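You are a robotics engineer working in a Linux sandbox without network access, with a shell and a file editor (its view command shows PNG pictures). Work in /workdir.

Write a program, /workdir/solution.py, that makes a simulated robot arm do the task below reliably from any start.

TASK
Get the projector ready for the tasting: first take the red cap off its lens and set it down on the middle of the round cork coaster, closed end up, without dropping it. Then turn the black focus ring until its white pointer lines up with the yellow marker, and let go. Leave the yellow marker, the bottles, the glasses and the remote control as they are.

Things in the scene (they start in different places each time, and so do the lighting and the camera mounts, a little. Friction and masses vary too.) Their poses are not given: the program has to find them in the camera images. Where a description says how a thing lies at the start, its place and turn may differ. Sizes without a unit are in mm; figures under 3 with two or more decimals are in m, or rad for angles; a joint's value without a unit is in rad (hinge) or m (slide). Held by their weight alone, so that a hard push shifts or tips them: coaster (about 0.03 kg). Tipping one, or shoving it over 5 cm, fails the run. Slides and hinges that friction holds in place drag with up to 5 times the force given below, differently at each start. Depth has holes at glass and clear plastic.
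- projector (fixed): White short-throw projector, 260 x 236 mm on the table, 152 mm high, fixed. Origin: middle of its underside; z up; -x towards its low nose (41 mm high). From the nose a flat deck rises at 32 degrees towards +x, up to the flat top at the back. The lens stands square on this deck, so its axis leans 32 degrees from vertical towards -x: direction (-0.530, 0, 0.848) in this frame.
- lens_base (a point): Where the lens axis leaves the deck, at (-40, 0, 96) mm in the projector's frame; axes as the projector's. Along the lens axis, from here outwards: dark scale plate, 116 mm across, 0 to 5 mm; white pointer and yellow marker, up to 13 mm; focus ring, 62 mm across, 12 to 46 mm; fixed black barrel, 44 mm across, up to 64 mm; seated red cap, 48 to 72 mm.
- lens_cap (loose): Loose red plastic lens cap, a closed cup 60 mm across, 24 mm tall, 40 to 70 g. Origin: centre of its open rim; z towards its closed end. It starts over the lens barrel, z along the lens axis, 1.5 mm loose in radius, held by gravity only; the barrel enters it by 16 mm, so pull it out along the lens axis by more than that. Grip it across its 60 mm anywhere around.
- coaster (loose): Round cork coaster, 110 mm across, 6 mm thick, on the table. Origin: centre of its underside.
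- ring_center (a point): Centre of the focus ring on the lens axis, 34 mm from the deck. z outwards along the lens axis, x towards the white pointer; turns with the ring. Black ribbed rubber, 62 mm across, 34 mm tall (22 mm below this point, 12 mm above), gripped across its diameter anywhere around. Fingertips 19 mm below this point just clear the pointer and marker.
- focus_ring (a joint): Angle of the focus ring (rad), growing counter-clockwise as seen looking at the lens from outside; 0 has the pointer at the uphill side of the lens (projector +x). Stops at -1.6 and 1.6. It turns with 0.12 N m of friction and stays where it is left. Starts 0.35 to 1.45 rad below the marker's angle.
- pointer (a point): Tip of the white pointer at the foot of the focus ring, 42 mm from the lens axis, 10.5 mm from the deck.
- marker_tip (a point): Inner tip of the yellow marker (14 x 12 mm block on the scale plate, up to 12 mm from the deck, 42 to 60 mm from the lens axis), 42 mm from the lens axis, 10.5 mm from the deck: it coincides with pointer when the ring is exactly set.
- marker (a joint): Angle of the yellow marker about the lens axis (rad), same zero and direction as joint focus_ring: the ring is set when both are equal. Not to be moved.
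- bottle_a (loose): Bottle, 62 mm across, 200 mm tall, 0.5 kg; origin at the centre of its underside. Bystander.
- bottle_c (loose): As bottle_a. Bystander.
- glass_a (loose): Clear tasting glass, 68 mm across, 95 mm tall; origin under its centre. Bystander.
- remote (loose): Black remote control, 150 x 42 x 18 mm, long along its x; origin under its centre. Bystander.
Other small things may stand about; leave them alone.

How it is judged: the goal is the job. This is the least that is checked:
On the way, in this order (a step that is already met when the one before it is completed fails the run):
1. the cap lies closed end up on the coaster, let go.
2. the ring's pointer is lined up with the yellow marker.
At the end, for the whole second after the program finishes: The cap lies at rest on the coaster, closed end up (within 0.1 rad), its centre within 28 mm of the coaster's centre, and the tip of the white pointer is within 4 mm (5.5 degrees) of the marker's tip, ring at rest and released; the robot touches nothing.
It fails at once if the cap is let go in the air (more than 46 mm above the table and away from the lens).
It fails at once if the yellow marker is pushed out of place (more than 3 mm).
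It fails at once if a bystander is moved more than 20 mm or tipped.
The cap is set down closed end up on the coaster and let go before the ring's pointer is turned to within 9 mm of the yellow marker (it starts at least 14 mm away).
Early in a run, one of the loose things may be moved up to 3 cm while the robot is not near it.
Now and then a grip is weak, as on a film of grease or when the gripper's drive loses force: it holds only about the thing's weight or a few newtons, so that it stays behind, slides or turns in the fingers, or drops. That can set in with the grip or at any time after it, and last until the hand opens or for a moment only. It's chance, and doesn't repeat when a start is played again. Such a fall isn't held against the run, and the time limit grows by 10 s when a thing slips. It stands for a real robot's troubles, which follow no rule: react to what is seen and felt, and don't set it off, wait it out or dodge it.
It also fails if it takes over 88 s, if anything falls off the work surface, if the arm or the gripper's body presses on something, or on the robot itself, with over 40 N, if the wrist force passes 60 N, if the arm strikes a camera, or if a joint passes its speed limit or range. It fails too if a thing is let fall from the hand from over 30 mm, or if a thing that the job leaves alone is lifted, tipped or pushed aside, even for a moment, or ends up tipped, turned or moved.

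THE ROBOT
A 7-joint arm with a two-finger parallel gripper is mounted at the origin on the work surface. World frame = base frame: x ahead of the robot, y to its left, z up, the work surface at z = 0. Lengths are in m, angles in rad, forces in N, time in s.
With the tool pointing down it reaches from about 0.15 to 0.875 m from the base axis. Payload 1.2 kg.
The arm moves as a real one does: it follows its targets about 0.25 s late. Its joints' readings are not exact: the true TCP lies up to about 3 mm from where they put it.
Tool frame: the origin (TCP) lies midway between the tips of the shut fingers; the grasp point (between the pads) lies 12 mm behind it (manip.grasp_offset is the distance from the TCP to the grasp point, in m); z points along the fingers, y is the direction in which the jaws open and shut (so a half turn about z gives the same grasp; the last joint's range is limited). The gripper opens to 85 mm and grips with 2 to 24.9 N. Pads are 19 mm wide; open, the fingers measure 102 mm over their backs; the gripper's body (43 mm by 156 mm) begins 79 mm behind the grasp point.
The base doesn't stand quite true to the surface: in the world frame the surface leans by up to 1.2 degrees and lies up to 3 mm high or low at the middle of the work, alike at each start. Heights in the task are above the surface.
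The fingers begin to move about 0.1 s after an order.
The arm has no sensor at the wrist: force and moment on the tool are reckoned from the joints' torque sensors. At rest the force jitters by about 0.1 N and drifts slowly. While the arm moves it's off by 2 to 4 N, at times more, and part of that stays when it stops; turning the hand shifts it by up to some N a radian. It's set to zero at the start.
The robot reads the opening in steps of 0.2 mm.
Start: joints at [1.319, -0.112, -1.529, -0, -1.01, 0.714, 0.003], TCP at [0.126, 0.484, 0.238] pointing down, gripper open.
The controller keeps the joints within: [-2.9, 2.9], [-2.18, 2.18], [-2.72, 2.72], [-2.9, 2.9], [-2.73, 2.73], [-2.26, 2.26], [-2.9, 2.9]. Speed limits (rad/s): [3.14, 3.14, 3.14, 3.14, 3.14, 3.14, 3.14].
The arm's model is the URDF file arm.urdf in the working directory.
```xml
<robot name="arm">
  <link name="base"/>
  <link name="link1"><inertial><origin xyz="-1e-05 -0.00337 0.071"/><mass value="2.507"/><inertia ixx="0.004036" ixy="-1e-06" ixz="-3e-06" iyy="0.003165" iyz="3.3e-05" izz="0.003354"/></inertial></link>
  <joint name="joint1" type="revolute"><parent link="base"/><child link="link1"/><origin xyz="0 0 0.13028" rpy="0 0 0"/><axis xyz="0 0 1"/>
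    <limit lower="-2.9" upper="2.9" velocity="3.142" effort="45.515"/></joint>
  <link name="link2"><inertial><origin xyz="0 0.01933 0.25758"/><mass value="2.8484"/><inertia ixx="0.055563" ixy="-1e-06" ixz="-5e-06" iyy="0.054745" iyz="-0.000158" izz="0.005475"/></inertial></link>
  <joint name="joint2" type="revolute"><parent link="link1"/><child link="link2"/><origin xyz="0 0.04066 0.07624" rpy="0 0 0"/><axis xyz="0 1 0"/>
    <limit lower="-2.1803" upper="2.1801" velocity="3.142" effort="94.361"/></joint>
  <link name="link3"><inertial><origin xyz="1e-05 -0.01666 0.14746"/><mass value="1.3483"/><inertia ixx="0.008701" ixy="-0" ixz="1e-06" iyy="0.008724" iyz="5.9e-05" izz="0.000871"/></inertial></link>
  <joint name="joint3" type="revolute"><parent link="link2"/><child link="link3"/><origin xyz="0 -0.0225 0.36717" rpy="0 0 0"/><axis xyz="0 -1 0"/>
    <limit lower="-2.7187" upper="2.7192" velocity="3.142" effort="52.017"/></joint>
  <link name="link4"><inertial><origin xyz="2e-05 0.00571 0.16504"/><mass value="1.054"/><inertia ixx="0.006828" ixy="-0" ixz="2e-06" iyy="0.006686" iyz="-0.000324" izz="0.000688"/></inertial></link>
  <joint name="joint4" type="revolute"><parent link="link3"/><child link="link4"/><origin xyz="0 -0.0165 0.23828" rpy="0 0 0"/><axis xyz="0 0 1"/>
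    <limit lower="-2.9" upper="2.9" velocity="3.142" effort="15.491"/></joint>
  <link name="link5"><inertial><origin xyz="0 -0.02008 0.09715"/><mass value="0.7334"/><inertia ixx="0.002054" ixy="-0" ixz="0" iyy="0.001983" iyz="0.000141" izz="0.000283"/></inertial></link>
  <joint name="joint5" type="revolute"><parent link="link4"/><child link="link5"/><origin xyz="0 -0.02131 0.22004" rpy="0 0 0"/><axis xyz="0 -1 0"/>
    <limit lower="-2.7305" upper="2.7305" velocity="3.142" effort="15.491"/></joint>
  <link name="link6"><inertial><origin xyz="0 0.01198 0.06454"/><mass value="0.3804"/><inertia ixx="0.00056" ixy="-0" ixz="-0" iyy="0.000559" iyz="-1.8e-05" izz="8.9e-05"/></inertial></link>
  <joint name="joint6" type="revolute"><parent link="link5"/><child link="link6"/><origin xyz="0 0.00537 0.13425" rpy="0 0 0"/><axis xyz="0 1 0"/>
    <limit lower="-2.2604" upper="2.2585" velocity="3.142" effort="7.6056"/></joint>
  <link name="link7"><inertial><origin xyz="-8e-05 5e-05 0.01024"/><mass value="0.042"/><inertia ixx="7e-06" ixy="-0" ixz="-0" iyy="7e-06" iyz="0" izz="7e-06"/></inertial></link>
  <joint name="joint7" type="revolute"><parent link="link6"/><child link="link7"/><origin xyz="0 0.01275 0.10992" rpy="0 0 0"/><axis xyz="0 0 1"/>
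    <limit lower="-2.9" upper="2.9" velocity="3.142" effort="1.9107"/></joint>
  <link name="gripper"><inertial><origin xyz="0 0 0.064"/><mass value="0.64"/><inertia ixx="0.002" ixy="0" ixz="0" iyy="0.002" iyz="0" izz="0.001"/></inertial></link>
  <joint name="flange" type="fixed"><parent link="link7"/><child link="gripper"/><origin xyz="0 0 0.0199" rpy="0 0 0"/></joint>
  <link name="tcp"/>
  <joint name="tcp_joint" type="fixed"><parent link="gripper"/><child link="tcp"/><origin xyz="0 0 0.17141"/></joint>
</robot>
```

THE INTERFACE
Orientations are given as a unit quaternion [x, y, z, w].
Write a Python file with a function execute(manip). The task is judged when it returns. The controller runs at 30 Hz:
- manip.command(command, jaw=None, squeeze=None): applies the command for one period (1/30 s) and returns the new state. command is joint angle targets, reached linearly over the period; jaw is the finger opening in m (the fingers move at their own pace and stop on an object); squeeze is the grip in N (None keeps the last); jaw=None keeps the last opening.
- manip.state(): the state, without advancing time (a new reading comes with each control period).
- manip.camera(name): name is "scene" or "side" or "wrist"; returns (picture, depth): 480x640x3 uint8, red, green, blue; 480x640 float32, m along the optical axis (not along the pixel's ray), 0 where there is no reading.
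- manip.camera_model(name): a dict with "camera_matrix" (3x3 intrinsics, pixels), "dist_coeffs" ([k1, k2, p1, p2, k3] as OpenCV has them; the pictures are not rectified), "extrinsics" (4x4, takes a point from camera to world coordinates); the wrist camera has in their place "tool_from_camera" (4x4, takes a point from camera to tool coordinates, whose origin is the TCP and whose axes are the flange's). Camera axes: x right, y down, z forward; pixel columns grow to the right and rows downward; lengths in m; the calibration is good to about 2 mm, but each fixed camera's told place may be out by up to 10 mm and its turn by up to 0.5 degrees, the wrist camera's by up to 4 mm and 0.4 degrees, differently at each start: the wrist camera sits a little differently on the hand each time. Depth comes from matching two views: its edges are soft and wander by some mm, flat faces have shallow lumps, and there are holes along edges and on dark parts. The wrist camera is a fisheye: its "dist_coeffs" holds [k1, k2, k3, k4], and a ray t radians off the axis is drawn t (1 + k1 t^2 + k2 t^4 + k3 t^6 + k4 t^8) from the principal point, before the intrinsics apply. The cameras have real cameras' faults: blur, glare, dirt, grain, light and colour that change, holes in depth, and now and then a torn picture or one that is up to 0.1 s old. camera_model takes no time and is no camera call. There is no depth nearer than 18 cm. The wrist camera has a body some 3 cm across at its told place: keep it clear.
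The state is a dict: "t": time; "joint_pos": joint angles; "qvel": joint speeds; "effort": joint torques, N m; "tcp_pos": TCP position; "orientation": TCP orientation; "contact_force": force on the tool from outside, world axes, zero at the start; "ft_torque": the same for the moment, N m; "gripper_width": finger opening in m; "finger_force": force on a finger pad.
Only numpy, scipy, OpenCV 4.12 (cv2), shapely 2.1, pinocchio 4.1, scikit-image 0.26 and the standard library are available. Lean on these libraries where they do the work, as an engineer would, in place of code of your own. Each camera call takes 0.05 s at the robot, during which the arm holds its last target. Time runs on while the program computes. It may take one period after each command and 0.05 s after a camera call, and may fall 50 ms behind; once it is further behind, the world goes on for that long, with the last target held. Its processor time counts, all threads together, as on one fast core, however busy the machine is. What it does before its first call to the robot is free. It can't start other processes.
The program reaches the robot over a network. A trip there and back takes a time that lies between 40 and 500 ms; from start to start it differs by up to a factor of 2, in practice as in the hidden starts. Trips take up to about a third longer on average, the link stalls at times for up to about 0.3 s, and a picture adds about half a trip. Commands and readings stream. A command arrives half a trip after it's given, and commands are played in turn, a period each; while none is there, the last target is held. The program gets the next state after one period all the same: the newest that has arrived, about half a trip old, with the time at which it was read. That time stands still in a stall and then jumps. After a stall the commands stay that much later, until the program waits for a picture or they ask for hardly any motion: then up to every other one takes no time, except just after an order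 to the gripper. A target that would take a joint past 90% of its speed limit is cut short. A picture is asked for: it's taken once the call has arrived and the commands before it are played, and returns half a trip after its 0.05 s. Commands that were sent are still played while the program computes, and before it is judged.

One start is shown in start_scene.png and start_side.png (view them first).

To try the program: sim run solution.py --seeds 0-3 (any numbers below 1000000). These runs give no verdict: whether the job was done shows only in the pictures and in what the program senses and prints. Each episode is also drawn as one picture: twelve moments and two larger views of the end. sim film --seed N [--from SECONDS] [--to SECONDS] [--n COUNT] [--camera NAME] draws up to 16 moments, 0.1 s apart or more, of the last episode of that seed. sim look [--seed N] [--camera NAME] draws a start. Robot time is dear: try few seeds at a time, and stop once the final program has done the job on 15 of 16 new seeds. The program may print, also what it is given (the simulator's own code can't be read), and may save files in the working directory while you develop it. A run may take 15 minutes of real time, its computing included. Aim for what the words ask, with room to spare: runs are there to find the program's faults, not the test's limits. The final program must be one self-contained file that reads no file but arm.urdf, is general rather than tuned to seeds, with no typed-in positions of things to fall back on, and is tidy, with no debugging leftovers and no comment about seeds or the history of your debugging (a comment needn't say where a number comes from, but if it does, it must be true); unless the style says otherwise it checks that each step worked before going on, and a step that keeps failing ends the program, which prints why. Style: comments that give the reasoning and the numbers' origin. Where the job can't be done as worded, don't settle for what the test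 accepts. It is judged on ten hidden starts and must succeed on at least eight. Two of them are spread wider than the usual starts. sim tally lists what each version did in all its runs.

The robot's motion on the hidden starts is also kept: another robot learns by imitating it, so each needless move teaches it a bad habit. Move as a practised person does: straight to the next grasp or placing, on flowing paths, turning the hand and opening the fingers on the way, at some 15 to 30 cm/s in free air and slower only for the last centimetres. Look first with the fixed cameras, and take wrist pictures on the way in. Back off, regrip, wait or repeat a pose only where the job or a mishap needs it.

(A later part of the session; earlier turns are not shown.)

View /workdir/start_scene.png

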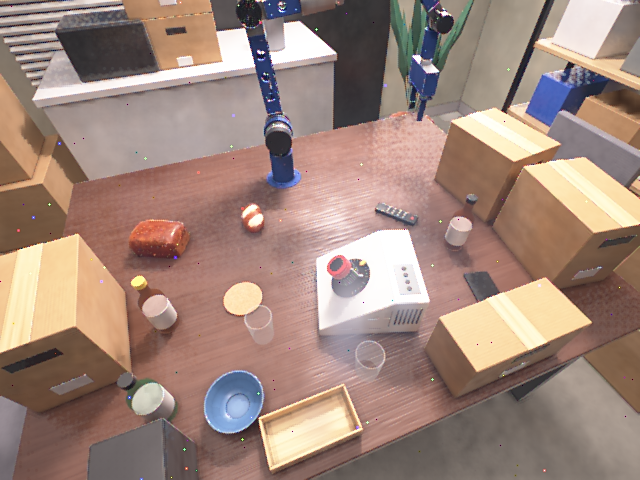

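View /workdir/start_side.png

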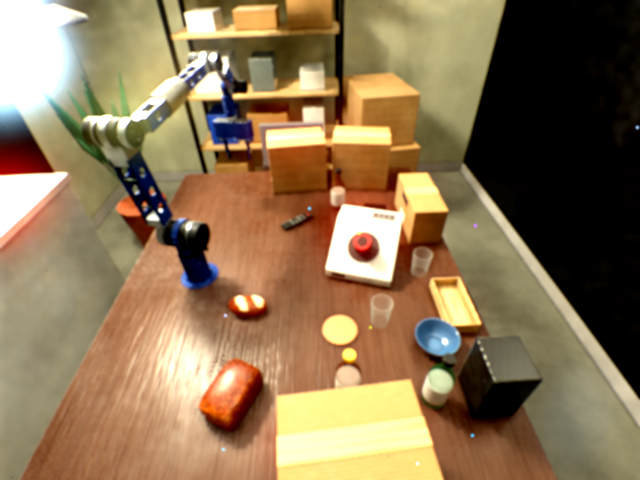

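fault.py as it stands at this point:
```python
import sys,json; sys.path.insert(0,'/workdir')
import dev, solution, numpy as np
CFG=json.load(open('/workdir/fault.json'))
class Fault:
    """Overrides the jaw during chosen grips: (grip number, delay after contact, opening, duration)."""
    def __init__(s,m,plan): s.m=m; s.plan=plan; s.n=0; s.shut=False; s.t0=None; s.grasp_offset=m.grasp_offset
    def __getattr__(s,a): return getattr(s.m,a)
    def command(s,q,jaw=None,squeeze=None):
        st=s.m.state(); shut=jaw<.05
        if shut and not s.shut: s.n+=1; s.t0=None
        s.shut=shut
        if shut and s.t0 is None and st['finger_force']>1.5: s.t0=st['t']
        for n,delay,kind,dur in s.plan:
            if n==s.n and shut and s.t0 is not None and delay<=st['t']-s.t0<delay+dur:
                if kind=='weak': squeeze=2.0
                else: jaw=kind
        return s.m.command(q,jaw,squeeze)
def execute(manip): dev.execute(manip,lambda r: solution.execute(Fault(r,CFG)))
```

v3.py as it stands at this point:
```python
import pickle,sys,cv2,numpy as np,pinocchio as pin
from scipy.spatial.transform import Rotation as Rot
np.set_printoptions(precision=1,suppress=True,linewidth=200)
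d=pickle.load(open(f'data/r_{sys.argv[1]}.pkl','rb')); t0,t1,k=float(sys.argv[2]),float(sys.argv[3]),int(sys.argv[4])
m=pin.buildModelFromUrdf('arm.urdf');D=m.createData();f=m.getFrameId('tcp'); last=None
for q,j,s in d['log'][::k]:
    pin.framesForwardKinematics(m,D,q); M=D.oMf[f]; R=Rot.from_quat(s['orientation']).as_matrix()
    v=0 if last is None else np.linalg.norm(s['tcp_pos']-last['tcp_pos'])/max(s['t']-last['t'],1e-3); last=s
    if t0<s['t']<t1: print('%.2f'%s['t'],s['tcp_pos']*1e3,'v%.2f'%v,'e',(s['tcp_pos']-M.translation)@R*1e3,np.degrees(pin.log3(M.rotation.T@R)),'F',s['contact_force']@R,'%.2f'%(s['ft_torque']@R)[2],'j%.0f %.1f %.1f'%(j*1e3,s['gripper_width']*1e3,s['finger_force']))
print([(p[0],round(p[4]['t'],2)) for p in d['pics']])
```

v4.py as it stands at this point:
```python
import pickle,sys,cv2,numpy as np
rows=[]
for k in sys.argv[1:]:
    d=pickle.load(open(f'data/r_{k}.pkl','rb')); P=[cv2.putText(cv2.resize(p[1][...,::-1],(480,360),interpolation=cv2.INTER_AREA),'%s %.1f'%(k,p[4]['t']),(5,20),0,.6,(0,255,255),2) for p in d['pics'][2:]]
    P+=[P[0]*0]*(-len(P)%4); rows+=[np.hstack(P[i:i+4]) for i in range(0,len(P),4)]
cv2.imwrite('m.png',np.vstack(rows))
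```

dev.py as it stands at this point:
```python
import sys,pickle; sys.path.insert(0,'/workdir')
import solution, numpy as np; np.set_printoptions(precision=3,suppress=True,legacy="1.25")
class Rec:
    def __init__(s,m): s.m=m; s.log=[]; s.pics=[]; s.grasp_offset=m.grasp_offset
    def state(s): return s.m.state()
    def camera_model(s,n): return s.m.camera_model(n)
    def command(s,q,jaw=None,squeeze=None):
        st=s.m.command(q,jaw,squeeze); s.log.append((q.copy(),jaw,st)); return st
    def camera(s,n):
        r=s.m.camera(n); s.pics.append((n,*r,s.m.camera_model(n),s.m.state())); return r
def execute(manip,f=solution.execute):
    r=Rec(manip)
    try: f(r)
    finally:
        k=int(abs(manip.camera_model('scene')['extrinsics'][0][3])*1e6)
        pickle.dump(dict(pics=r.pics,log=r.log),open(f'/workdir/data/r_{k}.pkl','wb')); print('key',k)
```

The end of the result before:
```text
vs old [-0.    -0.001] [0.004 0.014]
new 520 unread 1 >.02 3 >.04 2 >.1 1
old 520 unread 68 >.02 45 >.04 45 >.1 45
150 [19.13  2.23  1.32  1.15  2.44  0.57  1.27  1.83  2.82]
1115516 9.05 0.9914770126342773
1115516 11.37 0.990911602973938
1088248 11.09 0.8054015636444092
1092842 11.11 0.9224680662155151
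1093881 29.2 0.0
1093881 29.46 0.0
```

```bash
cd /workdir; sim run solution.py --seeds 104 | grep -v drawn; echo '[[1,0.85,0.066,0.3],[3,0.5,"weak",9]]' > fault.json; sim run fault.py --seeds 20-21; echo '[[1,1.6,0.066,0.3]]' > fault.json; sim run fault.py --seeds 22
```

```text
seed 104: ran (26.22 s, 0.32 s of it while the program computed)
  peaks (forces smoothed over 0.04 s; joint_speed as a share of its limit): {'wrist_N': 6.56, 'joint_speed': 0.47}
  printed:
    The ring is not seen to be set yet: trying again.
    Done: the cap lies 0.4 mm from the coaster's centre, the pointer 0.0 mm from the marker.
1 run
seed 20: stopped at 21.17 s: the arm or the gripper's body pressed on something with over 40 N (arm wrist1 on bottle_c_c3) (21.17 s, 0.57 s of it while the program computed)
  peaks (forces smoothed over 0.04 s; joint_speed as a share of its limit): {'wrist_N': 7.26, 'joint_speed': 0.48}
  printed:
    The cap is not on the coaster yet: looking for it.
seed 21: ran (35.13 s, 0.61 s of it while the program computed)
  peaks (forces smoothed over 0.04 s; joint_speed as a share of its limit): {'wrist_N': 5.22, 'joint_speed': 0.38}
  printed:
    The cap is not on the coaster yet: looking for it.
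    The cap is not on the coaster yet: looking for it.
    Done: the cap lies 0.6 mm from the coaster's centre, the pointer 0.3 mm from the marker.
    key 1088156
seed 20 drawn, picture: /workdir/pics/film_39_20.png
seed 21 drawn, picture: /workdir/pics/film_39_21.png
2 run
seed 22: ran (31.17 s, 0.6 s of it while the program computed)
  peaks (forces smoothed over 0.04 s; joint_speed as a share of its limit): {'wrist_N': 6.96, 'joint_speed': 0.38}
  printed:
    The cap is not on the coaster yet: looking for it.
    Done: the cap lies 1.7 mm from the coaster's centre, the pointer 0.5 mm from the marker.
    key 1098274
seed 22 drawn, picture: /workdir/pics/film_40_22.png
1 run
```

View /workdir/pics/film_39_20.png

```bash
cd /workdir; ls -t data | head -4; python3 v3.py 1088156 5.5 9 3; python3 v4.py 1088156; sim run dev.py --seeds 104 >/dev/null; python3 v3.py 1115516 16 30 4
```

View /workdir/m.png

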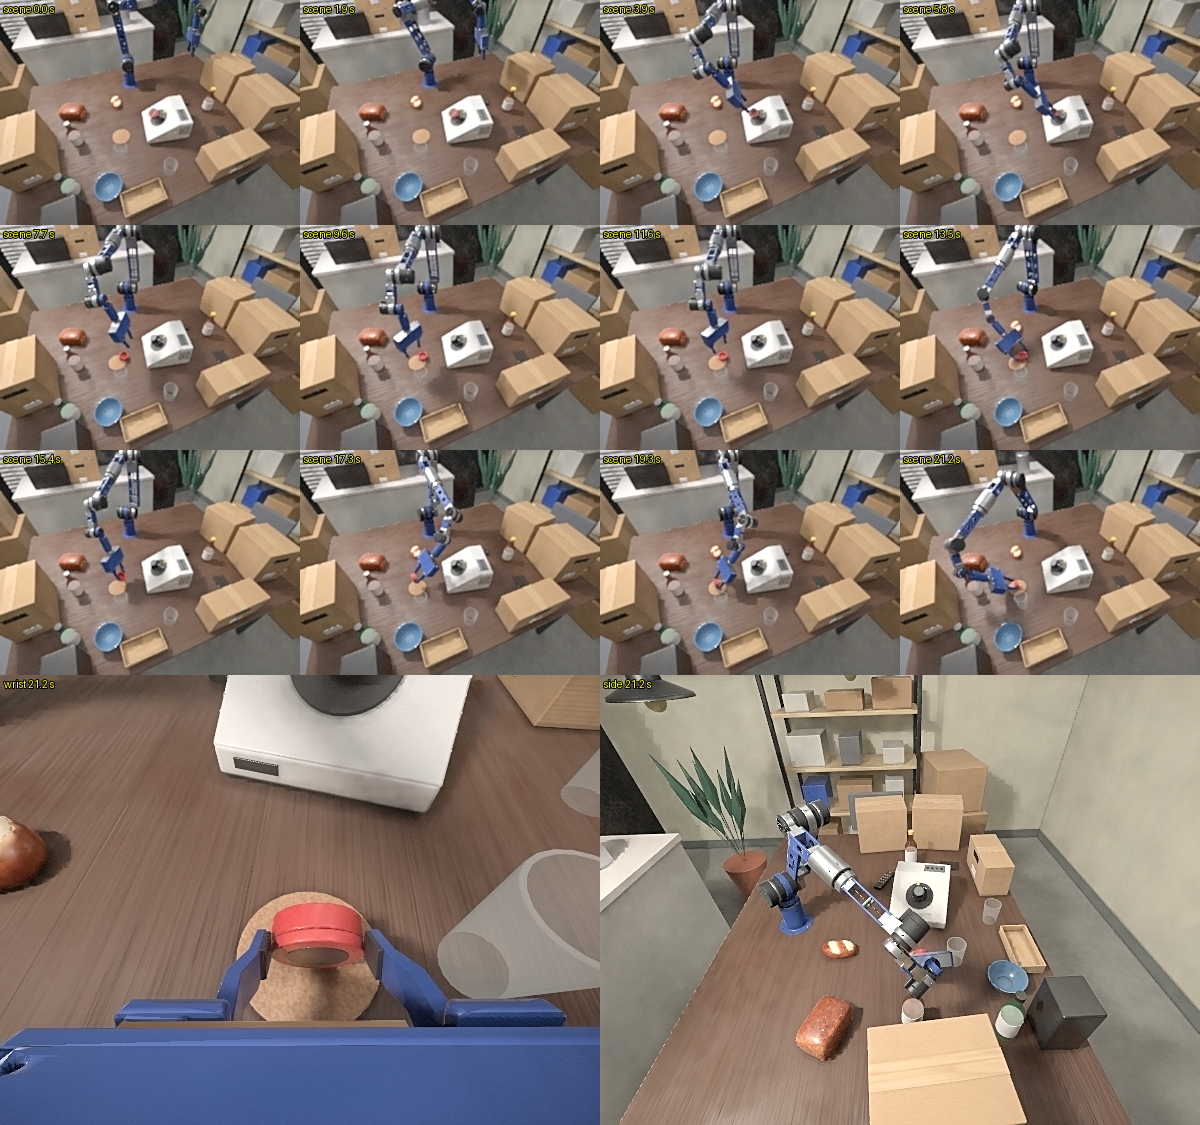

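```text
r_1098274.pkl
r_1088156.pkl
r_1115516.pkl
r_1110275.pkl
5.53 [492.4 123.3 140.4] v0.02 e [-1.   1.  -1.8] [-0.1 -0.  -0.2] F [-2.3 -0.5 -1.5] -0.16 j85 84.6 0.0
6.31 [493.3 123.1 138.5] v0.00 e [-0.2 -0.   0. ] [-0. -0. -0.] F [-2.2  0.1 -1.3] -0.24 j40 60.1 20.0
6.41 [493.3 123.1 138.5] v0.00 e [-0.2 -0.   1.2] [-0. -0. -0.] F [-2.4  0.3 -1.1] -0.24 j40 60.1 20.0
6.51 [493.3 123.1 138.5] v0.00 e [-0.2 -0.   6.2] [-0. -0. -0.] F [-2.4  0.3 -1.3] -0.24 j40 60.1 20.0
6.61 [493.3 123.1 138.5] v0.00 e [-0.2 -0.  15. ] [-0. -0. -0.] F [-2.5  0.4 -1.3] -0.24 j40 60.1 20.0
6.71 [493.4 122.9 138.5] v0.00 e [-0.2 -0.2 25. ] [-0.  -0.1 -0.1] F [-3.5  0.8 -0.8] -0.31 j40 60.1 20.0
6.81 [493.1 122.3 139.6] v0.01 e [-0.1 -0.3 35.1] [ 0.  -0.4  0.1] F [-5.3  0.6  1.1] -0.26 j40 60.1 20.0
6.91 [491.5 120.7 143.2] v0.04 e [-3.6  1.8 47. ] [ 0.  -1.1  0.4] F [-5.3 -0.9  2.8] -0.08 j40 60.1 20.0
7.01 [488.9 117.2 149.8] v0.08 e [-17.8   8.1  56.5] [-0.  -2.5  0.1] F [-5.8 -0.5  3.2] -0.19 j40 60.1 20.0
7.11 [482.  109.8 155.5] v0.12 e [-32.8  17.8  61.8] [-0.5 -3.5  0.2] F [-1.6 -1.5  1.8] 0.08 j40 60.1 20.0
7.21 [481.4 101.7 166.5] v0.14 e [-53.9  24.   61.7] [-0.1 -5.1  0.6] F [-2.5 -1.2  2.4] -0.09 j66 60.1 20.0
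7.31 [476.8  93.2 177. ] v0.14 e [-74.2  31.9  58.8] [-0.2 -6.3  0.1] F [-3.3 -1.1  4.1] -0.04 j66 60.1 20.0
7.41 [472.1  74.4 184.1] v0.21 e [-86.2  34.7  52.1] [ 0.  -6.8 -0.2] F [-3.2 -2.7  1.4] 0.05 j66 60.6 2.6
7.51 [466.3  52.2 188.5] v0.23 e [-94.2  36.8  44.4] [ 0.1 -7.1 -0.3] F [-2.8 -0.8  0.2] -0.18 j40 65.2 0.0
7.61 [460.4  27.9 191. ] v0.25 e [-99.6  37.7  36.3] [ 0.3 -7.3 -0.4] F [-3.7  0.3 -0.6] -0.41 j40 65.8 0.0
7.71 [454.3   2.6 190.7] v0.26 e [-102.8   38.3   29.1] [ 0.4 -7.3 -0.4] F [-4.   0.4  0. ] -0.46 j40 65.5 0.0
7.81 [448.3 -23.2 188.9] v0.27 e [-104.9   38.6   22.5] [ 0.4 -7.4 -0.5] F [-4.4 -0.2  0.2] -0.42 j40 55.9 0.0
7.91 [442.4 -49.2 186. ] v0.27 e [-106.2   38.8   16.1] [ 0.4 -7.4 -0.4] F [-3.1 -0.1  0.9] -0.29 j40 43.9 0.0
8.01 [436.2 -75.  182.1] v0.27 e [-99.6  36.6   9.5] [ 0.4 -6.9 -0.4] F [-2.6  0.4 -0.3] -0.31 j40 40.4 0.0
8.10 [430.7 -99.  177.9] v0.27 e [-83.9  30.8   4.1] [ 0.3 -5.8 -0.3] F [-2.6  0.8 -0.3] -0.38 j40 40.1 0.0
8.20 [ 424.9 -125.2  172.7] v0.27 e [-58.4  21.3  -0.1] [ 0.3 -4.  -0.2] F [-2.9  0.6  0. ] -0.39 j85 39.9 0.0
8.32 [ 419.  -153.5  166.4] v0.25 e [-30.8  10.8  -2.2] [ 0.4 -2.2  0.2] F [-2.4  0.  -0.7] -0.33 j85 39.9 0.0
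8.42 [ 416.2 -168.9  162.1] v0.16 e [-15.8   4.5  -1.7] [ 0.4 -1.2  0.2] F [-1.4 -0.5 -0.6] -0.18 j85 40.9 0.0
8.51 [ 413.7 -176.   159.6] v0.09 e [-8.1  2.5 -0.9] [ 0.2 -0.6  0.1] F [-2.4 -0.9 -0.5] -0.16 j85 50.0 0.0
8.62 [ 412.6 -180.3  158.2] v0.04 e [-3.7  1.  -0.5] [ 0.1 -0.3  0. ] F [-2.1 -0.8 -0.4] -0.11 j85 63.7 0.0
8.71 [ 412.2 -181.9  157.7] v0.02 e [-2.1  0.5 -0.2] [ 0.1 -0.2 -0. ] F [-2.  -0.9 -0.3] -0.08 j85 75.6 0.0
8.82 [ 411.9 -182.8  157.4] v0.01 e [-1.2  0.2 -0.1] [ 0.  -0.1 -0. ] F [-1.9 -0.9 -0.4] -0.06 j85 83.7 0.0
8.91 [ 411.8 -183.2  157.2] v0.00 e [-0.8  0.1 -0. ] [ 0. -0. -0.] F [-2.  -0.7 -0.3] -0.08 j85 84.5 0.0
[('scene', 0.21), ('side', 0.5), ('wrist', 4.17), ('scene', 5.88), ('side', 6.17), ('scene', 9.32), ('side', 9.62), ('wrist', 12.04), ('scene', 15.19), ('side', 15.47), ('wrist', 17.48), ('wrist', 22.9), ('wrist', 25.27), ('wrist', 31.75), ('wrist', 33.69)]
16.06 [523.   89.1 110.7] v0.00 e [ 0.  -0.2 -0.1] [-0.1 -0.1 25.7] F [-2.2  2.6 -4.8] 0.56 j40 61.7 24.9
16.18 [523.2  88.9 110.8] v0.00 e [ 0.  -0.2 -0.1] [-0.  -0.1 18.3] F [-2.6  2.  -4.8] 0.55 j40 61.7 24.9
16.32 [523.4  88.8 110.8] v0.00 e [ 0.  -0.2 -0.1] [-0.  -0.1  9.7] F [-2.2  2.  -4.5] 0.46 j40 61.7 24.9
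16.46 [523.6  88.8 110.8] v0.00 e [ 0.  -0.2 -0.1] [-0.  -0.1  4.7] F [-3.   1.8 -4.3] 0.49 j40 61.7 24.9
16.59 [523.6  88.8 110.8] v0.00 e [ 0.  -0.1 -0.1] [-0.  -0.1  2.2] F [-2.4  1.7 -4.4] 0.48 j40 61.7 24.9
16.73 [523.7  88.8 110.8] v0.00 e [ 0.  -0.1 -0.1] [-0.  -0.1  1. ] F [-2.5  1.  -4.3] 0.51 j40 61.7 24.9
16.86 [523.7  88.8 110.8] v0.00 e [ 0.  -0.1 -0.1] [ 0.  -0.1  0.4] F [-2.4  0.7 -4.5] 0.53 j40 61.7 24.9
17.28 [523.7  88.7 110.8] v0.00 e [ 0.  -0.  -0.1] [ 0. -0. -0.] F [-2.5  0.4 -4.7] 0.54 j40 61.7 24.9
17.41 [523.7  88.7 110.8] v0.00 e [ 0.  -0.  -0.1] [ 0.  -0.  -1.1] F [-2.7  0.5 -4.7] 0.54 j40 61.7 24.9
17.55 [523.7  88.8 110.8] v0.00 e [ 0.   0.  -0.1] [ 0.  -0.  -2.2] F [-2.7  0.5 -4.9] 0.53 j40 61.7 24.9
17.68 [523.7  88.7 110.8] v0.00 e [ 0.   0.  -0.1] [ 0.   0.  -2.2] F [-2.5  0.7 -5.6] 0.21 j40 61.7 24.9
17.82 [523.7  88.7 110.8] v0.00 e [ 0.  -0.  -0.1] [ 0.   0.  -2.2] F [-2.4  0.8 -6.6] -0.05 j40 61.7 24.9
17.95 [523.7  88.7 110.8] v0.00 e [-0.  -0.  -0.1] [ 0.   0.1 -2.1] F [-2.   0.6 -7.1] -0.37 j40 61.7 24.9
18.08 [523.7  88.7 110.8] v0.00 e [ 0.  -0.  -0.1] [ 0.   0.1 -2.1] F [-1.8  0.5 -7.3] -0.51 j40 61.7 24.9
18.21 [523.7  88.8 110.8] v0.00 e [-0.   0.  -0.1] [ 0.   0.1 -2.1] F [-1.8  0.5 -7.3] -0.57 j40 61.7 24.9
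18.35 [523.7  88.7 110.8] v0.00 e [ 0.  -0.  -0.1] [ 0.   0.1 -2.1] F [-1.7  0.5 -7.3] -0.59 j40 61.7 24.9
18.48 [523.7  88.8 110.8] v0.00 e [ 0.   0.  -0.1] [ 0.   0.1 -2.1] F [-1.7  0.6 -7.2] -0.60 j40 61.7 24.9
18.61 [523.7  88.7 110.8] v0.00 e [ 0.  -0.  -0.1] [ 0.   0.1 -2.1] F [-1.6  0.6 -7.2] -0.60 j40 61.7 24.9
18.74 [523.7  88.7 110.8] v0.00 e [ 0.  -0.  -0.1] [ 0.   0.1 -2.1] F [-1.7  0.5 -7.4] -0.61 j40 61.7 24.9
18.88 [523.7  88.8 110.8] v0.00 e [-0.   0.  -0.1] [ 0.   0.1 -2.1] F [-1.7  0.5 -7.2] -0.61 j40 61.7 24.9
19.02 [523.7  88.7 110.8] v0.00 e [ 0.   0.  -0.1] [ 0.   0.1 -2.1] F [-1.7  0.5 -7.3] -0.61 j40 61.7 24.9
19.15 [523.7  88.7 110.8] v0.00 e [ 0.  -0.  -0.1] [ 0.   0.1 -2.1] F [-1.7  0.6 -7.2] -0.60 j40 61.7 24.9
19.28 [523.7  88.7 110.8] v0.00 e [ 0.  -0.  -0.1] [ 0.   0.1 -2.1] F [-1.7  0.6 -7.2] -0.60 j40 61.7 24.9
19.72 [523.7  88.7 110.8] v0.00 e [ 0.   0.  -0.1] [ 0.   0.1 -2.1] F [-1.6  0.5 -7.2] -0.60 j85 61.7 24.9
19.85 [523.8  88.7 110.7] v0.00 e [ 0.1 -0.1 -0. ] [ 0.   0.1 -1.4] F [-0.9  1.3 -1.8] -0.10 j85 62.2 0.1
19.98 [523.6  88.7 109.7] v0.01 e [0.5 0.3 0.7] [ 0.   0.2 -1. ] F [-0.5  0.  -1. ] -0.01 j85 74.7 0.0
20.12 [523.3  89.3 109.8] v0.00 e [0.2 0.4 0.9] [-0.   0.1  0.4] F [-0.2 -0.2 -0.1] 0.03 j85 84.0 0.0
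20.24 [523.1  89.9 109.9] v0.01 e [ 0.3 -0.2  1. ] [-0.1  0.   3.1] F [-0.2 -0.7 -0.5] 0.06 j85 84.6 0.0
20.38 [522.9  90.1 109.9] v0.00 e [ 0.4 -0.4  1. ] [-0.1  0.   4.2] F [-0.2 -0.6 -0.6] 0.08 j85 84.6 0.0
20.52 [522.8  90.  109.9] v0.00 e [ 0.5 -0.3  0.9] [-0.1 -0.   3. ] F [-0.3 -0.7 -0.9] 0.08 j85 84.6 0.0
20.65 [522.7  90.  110.1] v0.00 e [ 0.4 -0.3  0.7] [-0.1 -0.   1.5] F [-0.5 -0.3 -0.7] 0.05 j85 84.6 0.0
20.78 [522.8  90.  110.9] v0.01 e [ 0.1 -0.6  0.1] [-0.  -0.   0.6] F [-0.4 -0.5 -0.1] 0.06 j85 84.6 0.0
20.92 [522.5  90.1 110.9] v0.00 e [ 0.  -0.3 -0.1] [-0.  -0.   0.2] F [-0.4 -0.4 -0.1] 0.07 j85 84.6 0.0
21.24 [522.3  90.1 110.9] v0.00 e [ 0.  -0.1 -0.1] [ 0. -0.  0.] F [-0.4 -0.8 -0. ] 0.08 j40 84.6 0.0
21.48 [522.3  90.1 110.9] v0.00 e [ 0.1 -0.  -0.1] [ 0. -0.  0.] F [-0.4 -0.8 -0.1] 0.10 j40 84.6 0.0
21.62 [522.3  90.  110.8] v0.00 e [ 0.1 -0.  -0.1] [ 0. -0.  0.] F [-0.4 -0.8 -0.1] 0.10 j40 81.0 0.0
21.75 [522.3  90.  110.9] v0.00 e [ 0.1 -0.1 -0.1] [ 0. -0.  0.] F [-0.4 -0.7 -0.1] 0.10 j40 65.3 0.3
21.88 [523.9  89.6 111.2] v0.01 e [ 0.2 -0.  -0.1] [ 0.3  0.1 -0.1] F [-0.3 -1.6  0.4] 0.07 j40 61.7 24.9
22.02 [523.9  89.6 111.2] v0.00 e [ 0.1  0.  -0.1] [ 0.3  0.1 -0.9] F [-0.5 -1.8  0.7] 0.07 j40 61.7 24.9
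22.15 [523.8  89.6 111.3] v0.00 e [ 0.  -0.  -0.1] [ 0.3  0.1 -2.1] F [-0.3 -1.9  1.4] 0.07 j40 61.7 24.9
22.28 [523.8  89.6 111.2] v0.00 e [ 0.   0.  -0.1] [ 0.3  0.  -2.3] F [-0.3 -2.4  1.5] 0.07 j40 61.7 24.9
22.41 [523.9  89.6 111.2] v0.00 e [ 0.  -0.  -0.1] [ 0.2  0.  -2.2] F [-1.  -1.9 -1.3] -0.44 j40 61.7 24.9
22.54 [523.9  89.6 111.2] v0.00 e [ 0.  -0.  -0.1] [ 0.1  0.  -1.2] F [-1.1 -1.5 -1.4] -0.44 j40 61.7 24.9
22.68 [523.9  89.6 111.2] v0.00 e [ 0.  -0.  -0.1] [ 0.1  0.  -0.5] F [-1.  -1.  -1.9] -0.46 j40 61.7 24.9
23.12 [523.9  89.6 111.2] v0.00 e [-0.  -0.  -0.1] [ 0.   0.  -0.1] F [-1.1 -0.3 -2.5] -0.48 j85 61.7 24.8
23.25 [523.9  89.6 111.2] v0.00 e [ 0.  -0.  -0.1] [ 0. -0. -0.] F [-1.1 -0.2 -2.6] -0.47 j85 61.7 24.8
23.39 [522.9  90.  110.9] v0.01 e [-0.1  1.   0.1] [-0.2 -0.1  1.1] F [-1.5 -1.3 -1.4] 0.11 j85 63.9 0.5
23.52 [521.1  89.8 110.1] v0.01 e [0.6 2.9 0.2] [-0.5 -0.1  1.3] F [-1.2 -0.3 -0.3] 0.07 j85 78.9 0.0
23.66 [521.8  89.4 110.1] v0.01 e [0.8 2.1 3.8] [-0.4 -0.1  1.3] F [-0.7 -0.1  0.4] 0.05 j85 84.3 0.0
23.79 [522.1  89.5 110.1] v0.00 e [ 0.8  1.3 18.1] [-0.3 -0.   1.3] F [-0.7 -0.1 -0. ] 0.05 j85 84.6 0.0
23.93 [521.9  89.7 110.1] v0.00 e [ 0.7  0.9 37.8] [-0.3 -0.1  1. ] F [-0.7 -0.4 -0.3] 0.08 j85 84.6 0.0
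24.06 [518.7  89.7 114.5] v0.04 e [-1.   2.2 51.6] [-0.6 -0.1  0.4] F [-0.6  0.2  0.9] -0.00 j85 84.6 0.0
24.19 [515.8  83.  127.3] v0.11 e [-0.7  0.4 46.7] [-0.3 -0.1  0.2] F [0.4 0.2 0.7] -0.04 j85 84.6 0.0
24.32 [511.3  75.1 143.1] v0.14 e [-0.6 -0.6 29.8] [-0.1 -0.1  0.1] F [ 0.1 -0.7  0.5] 0.07 j85 84.6 0.0
24.46 [507.   67.5 156.4] v0.12 e [ 0.3 -1.2 13.9] [ 0.1 -0.   0.1] F [-2.2 -0.8  1.4] 0.20 j85 84.6 0.0
24.59 [504.6  61.2 163.6] v0.07 e [ 2.8 -1.9  4.4] [0.3 0.1 0.3] F [-1.2 -1.5  1.2] 0.20 j85 84.6 0.0
[('scene', 0.21), ('side', 0.49), ('wrist', 4.17), ('scene', 5.8), ('side', 6.09), ('wrist', 9.07), ('wrist', 11.36), ('wrist', 17.22), ('wrist', 19.58), ('wrist', 21.22), ('wrist', 23.09), ('wrist', 24.99)]
```

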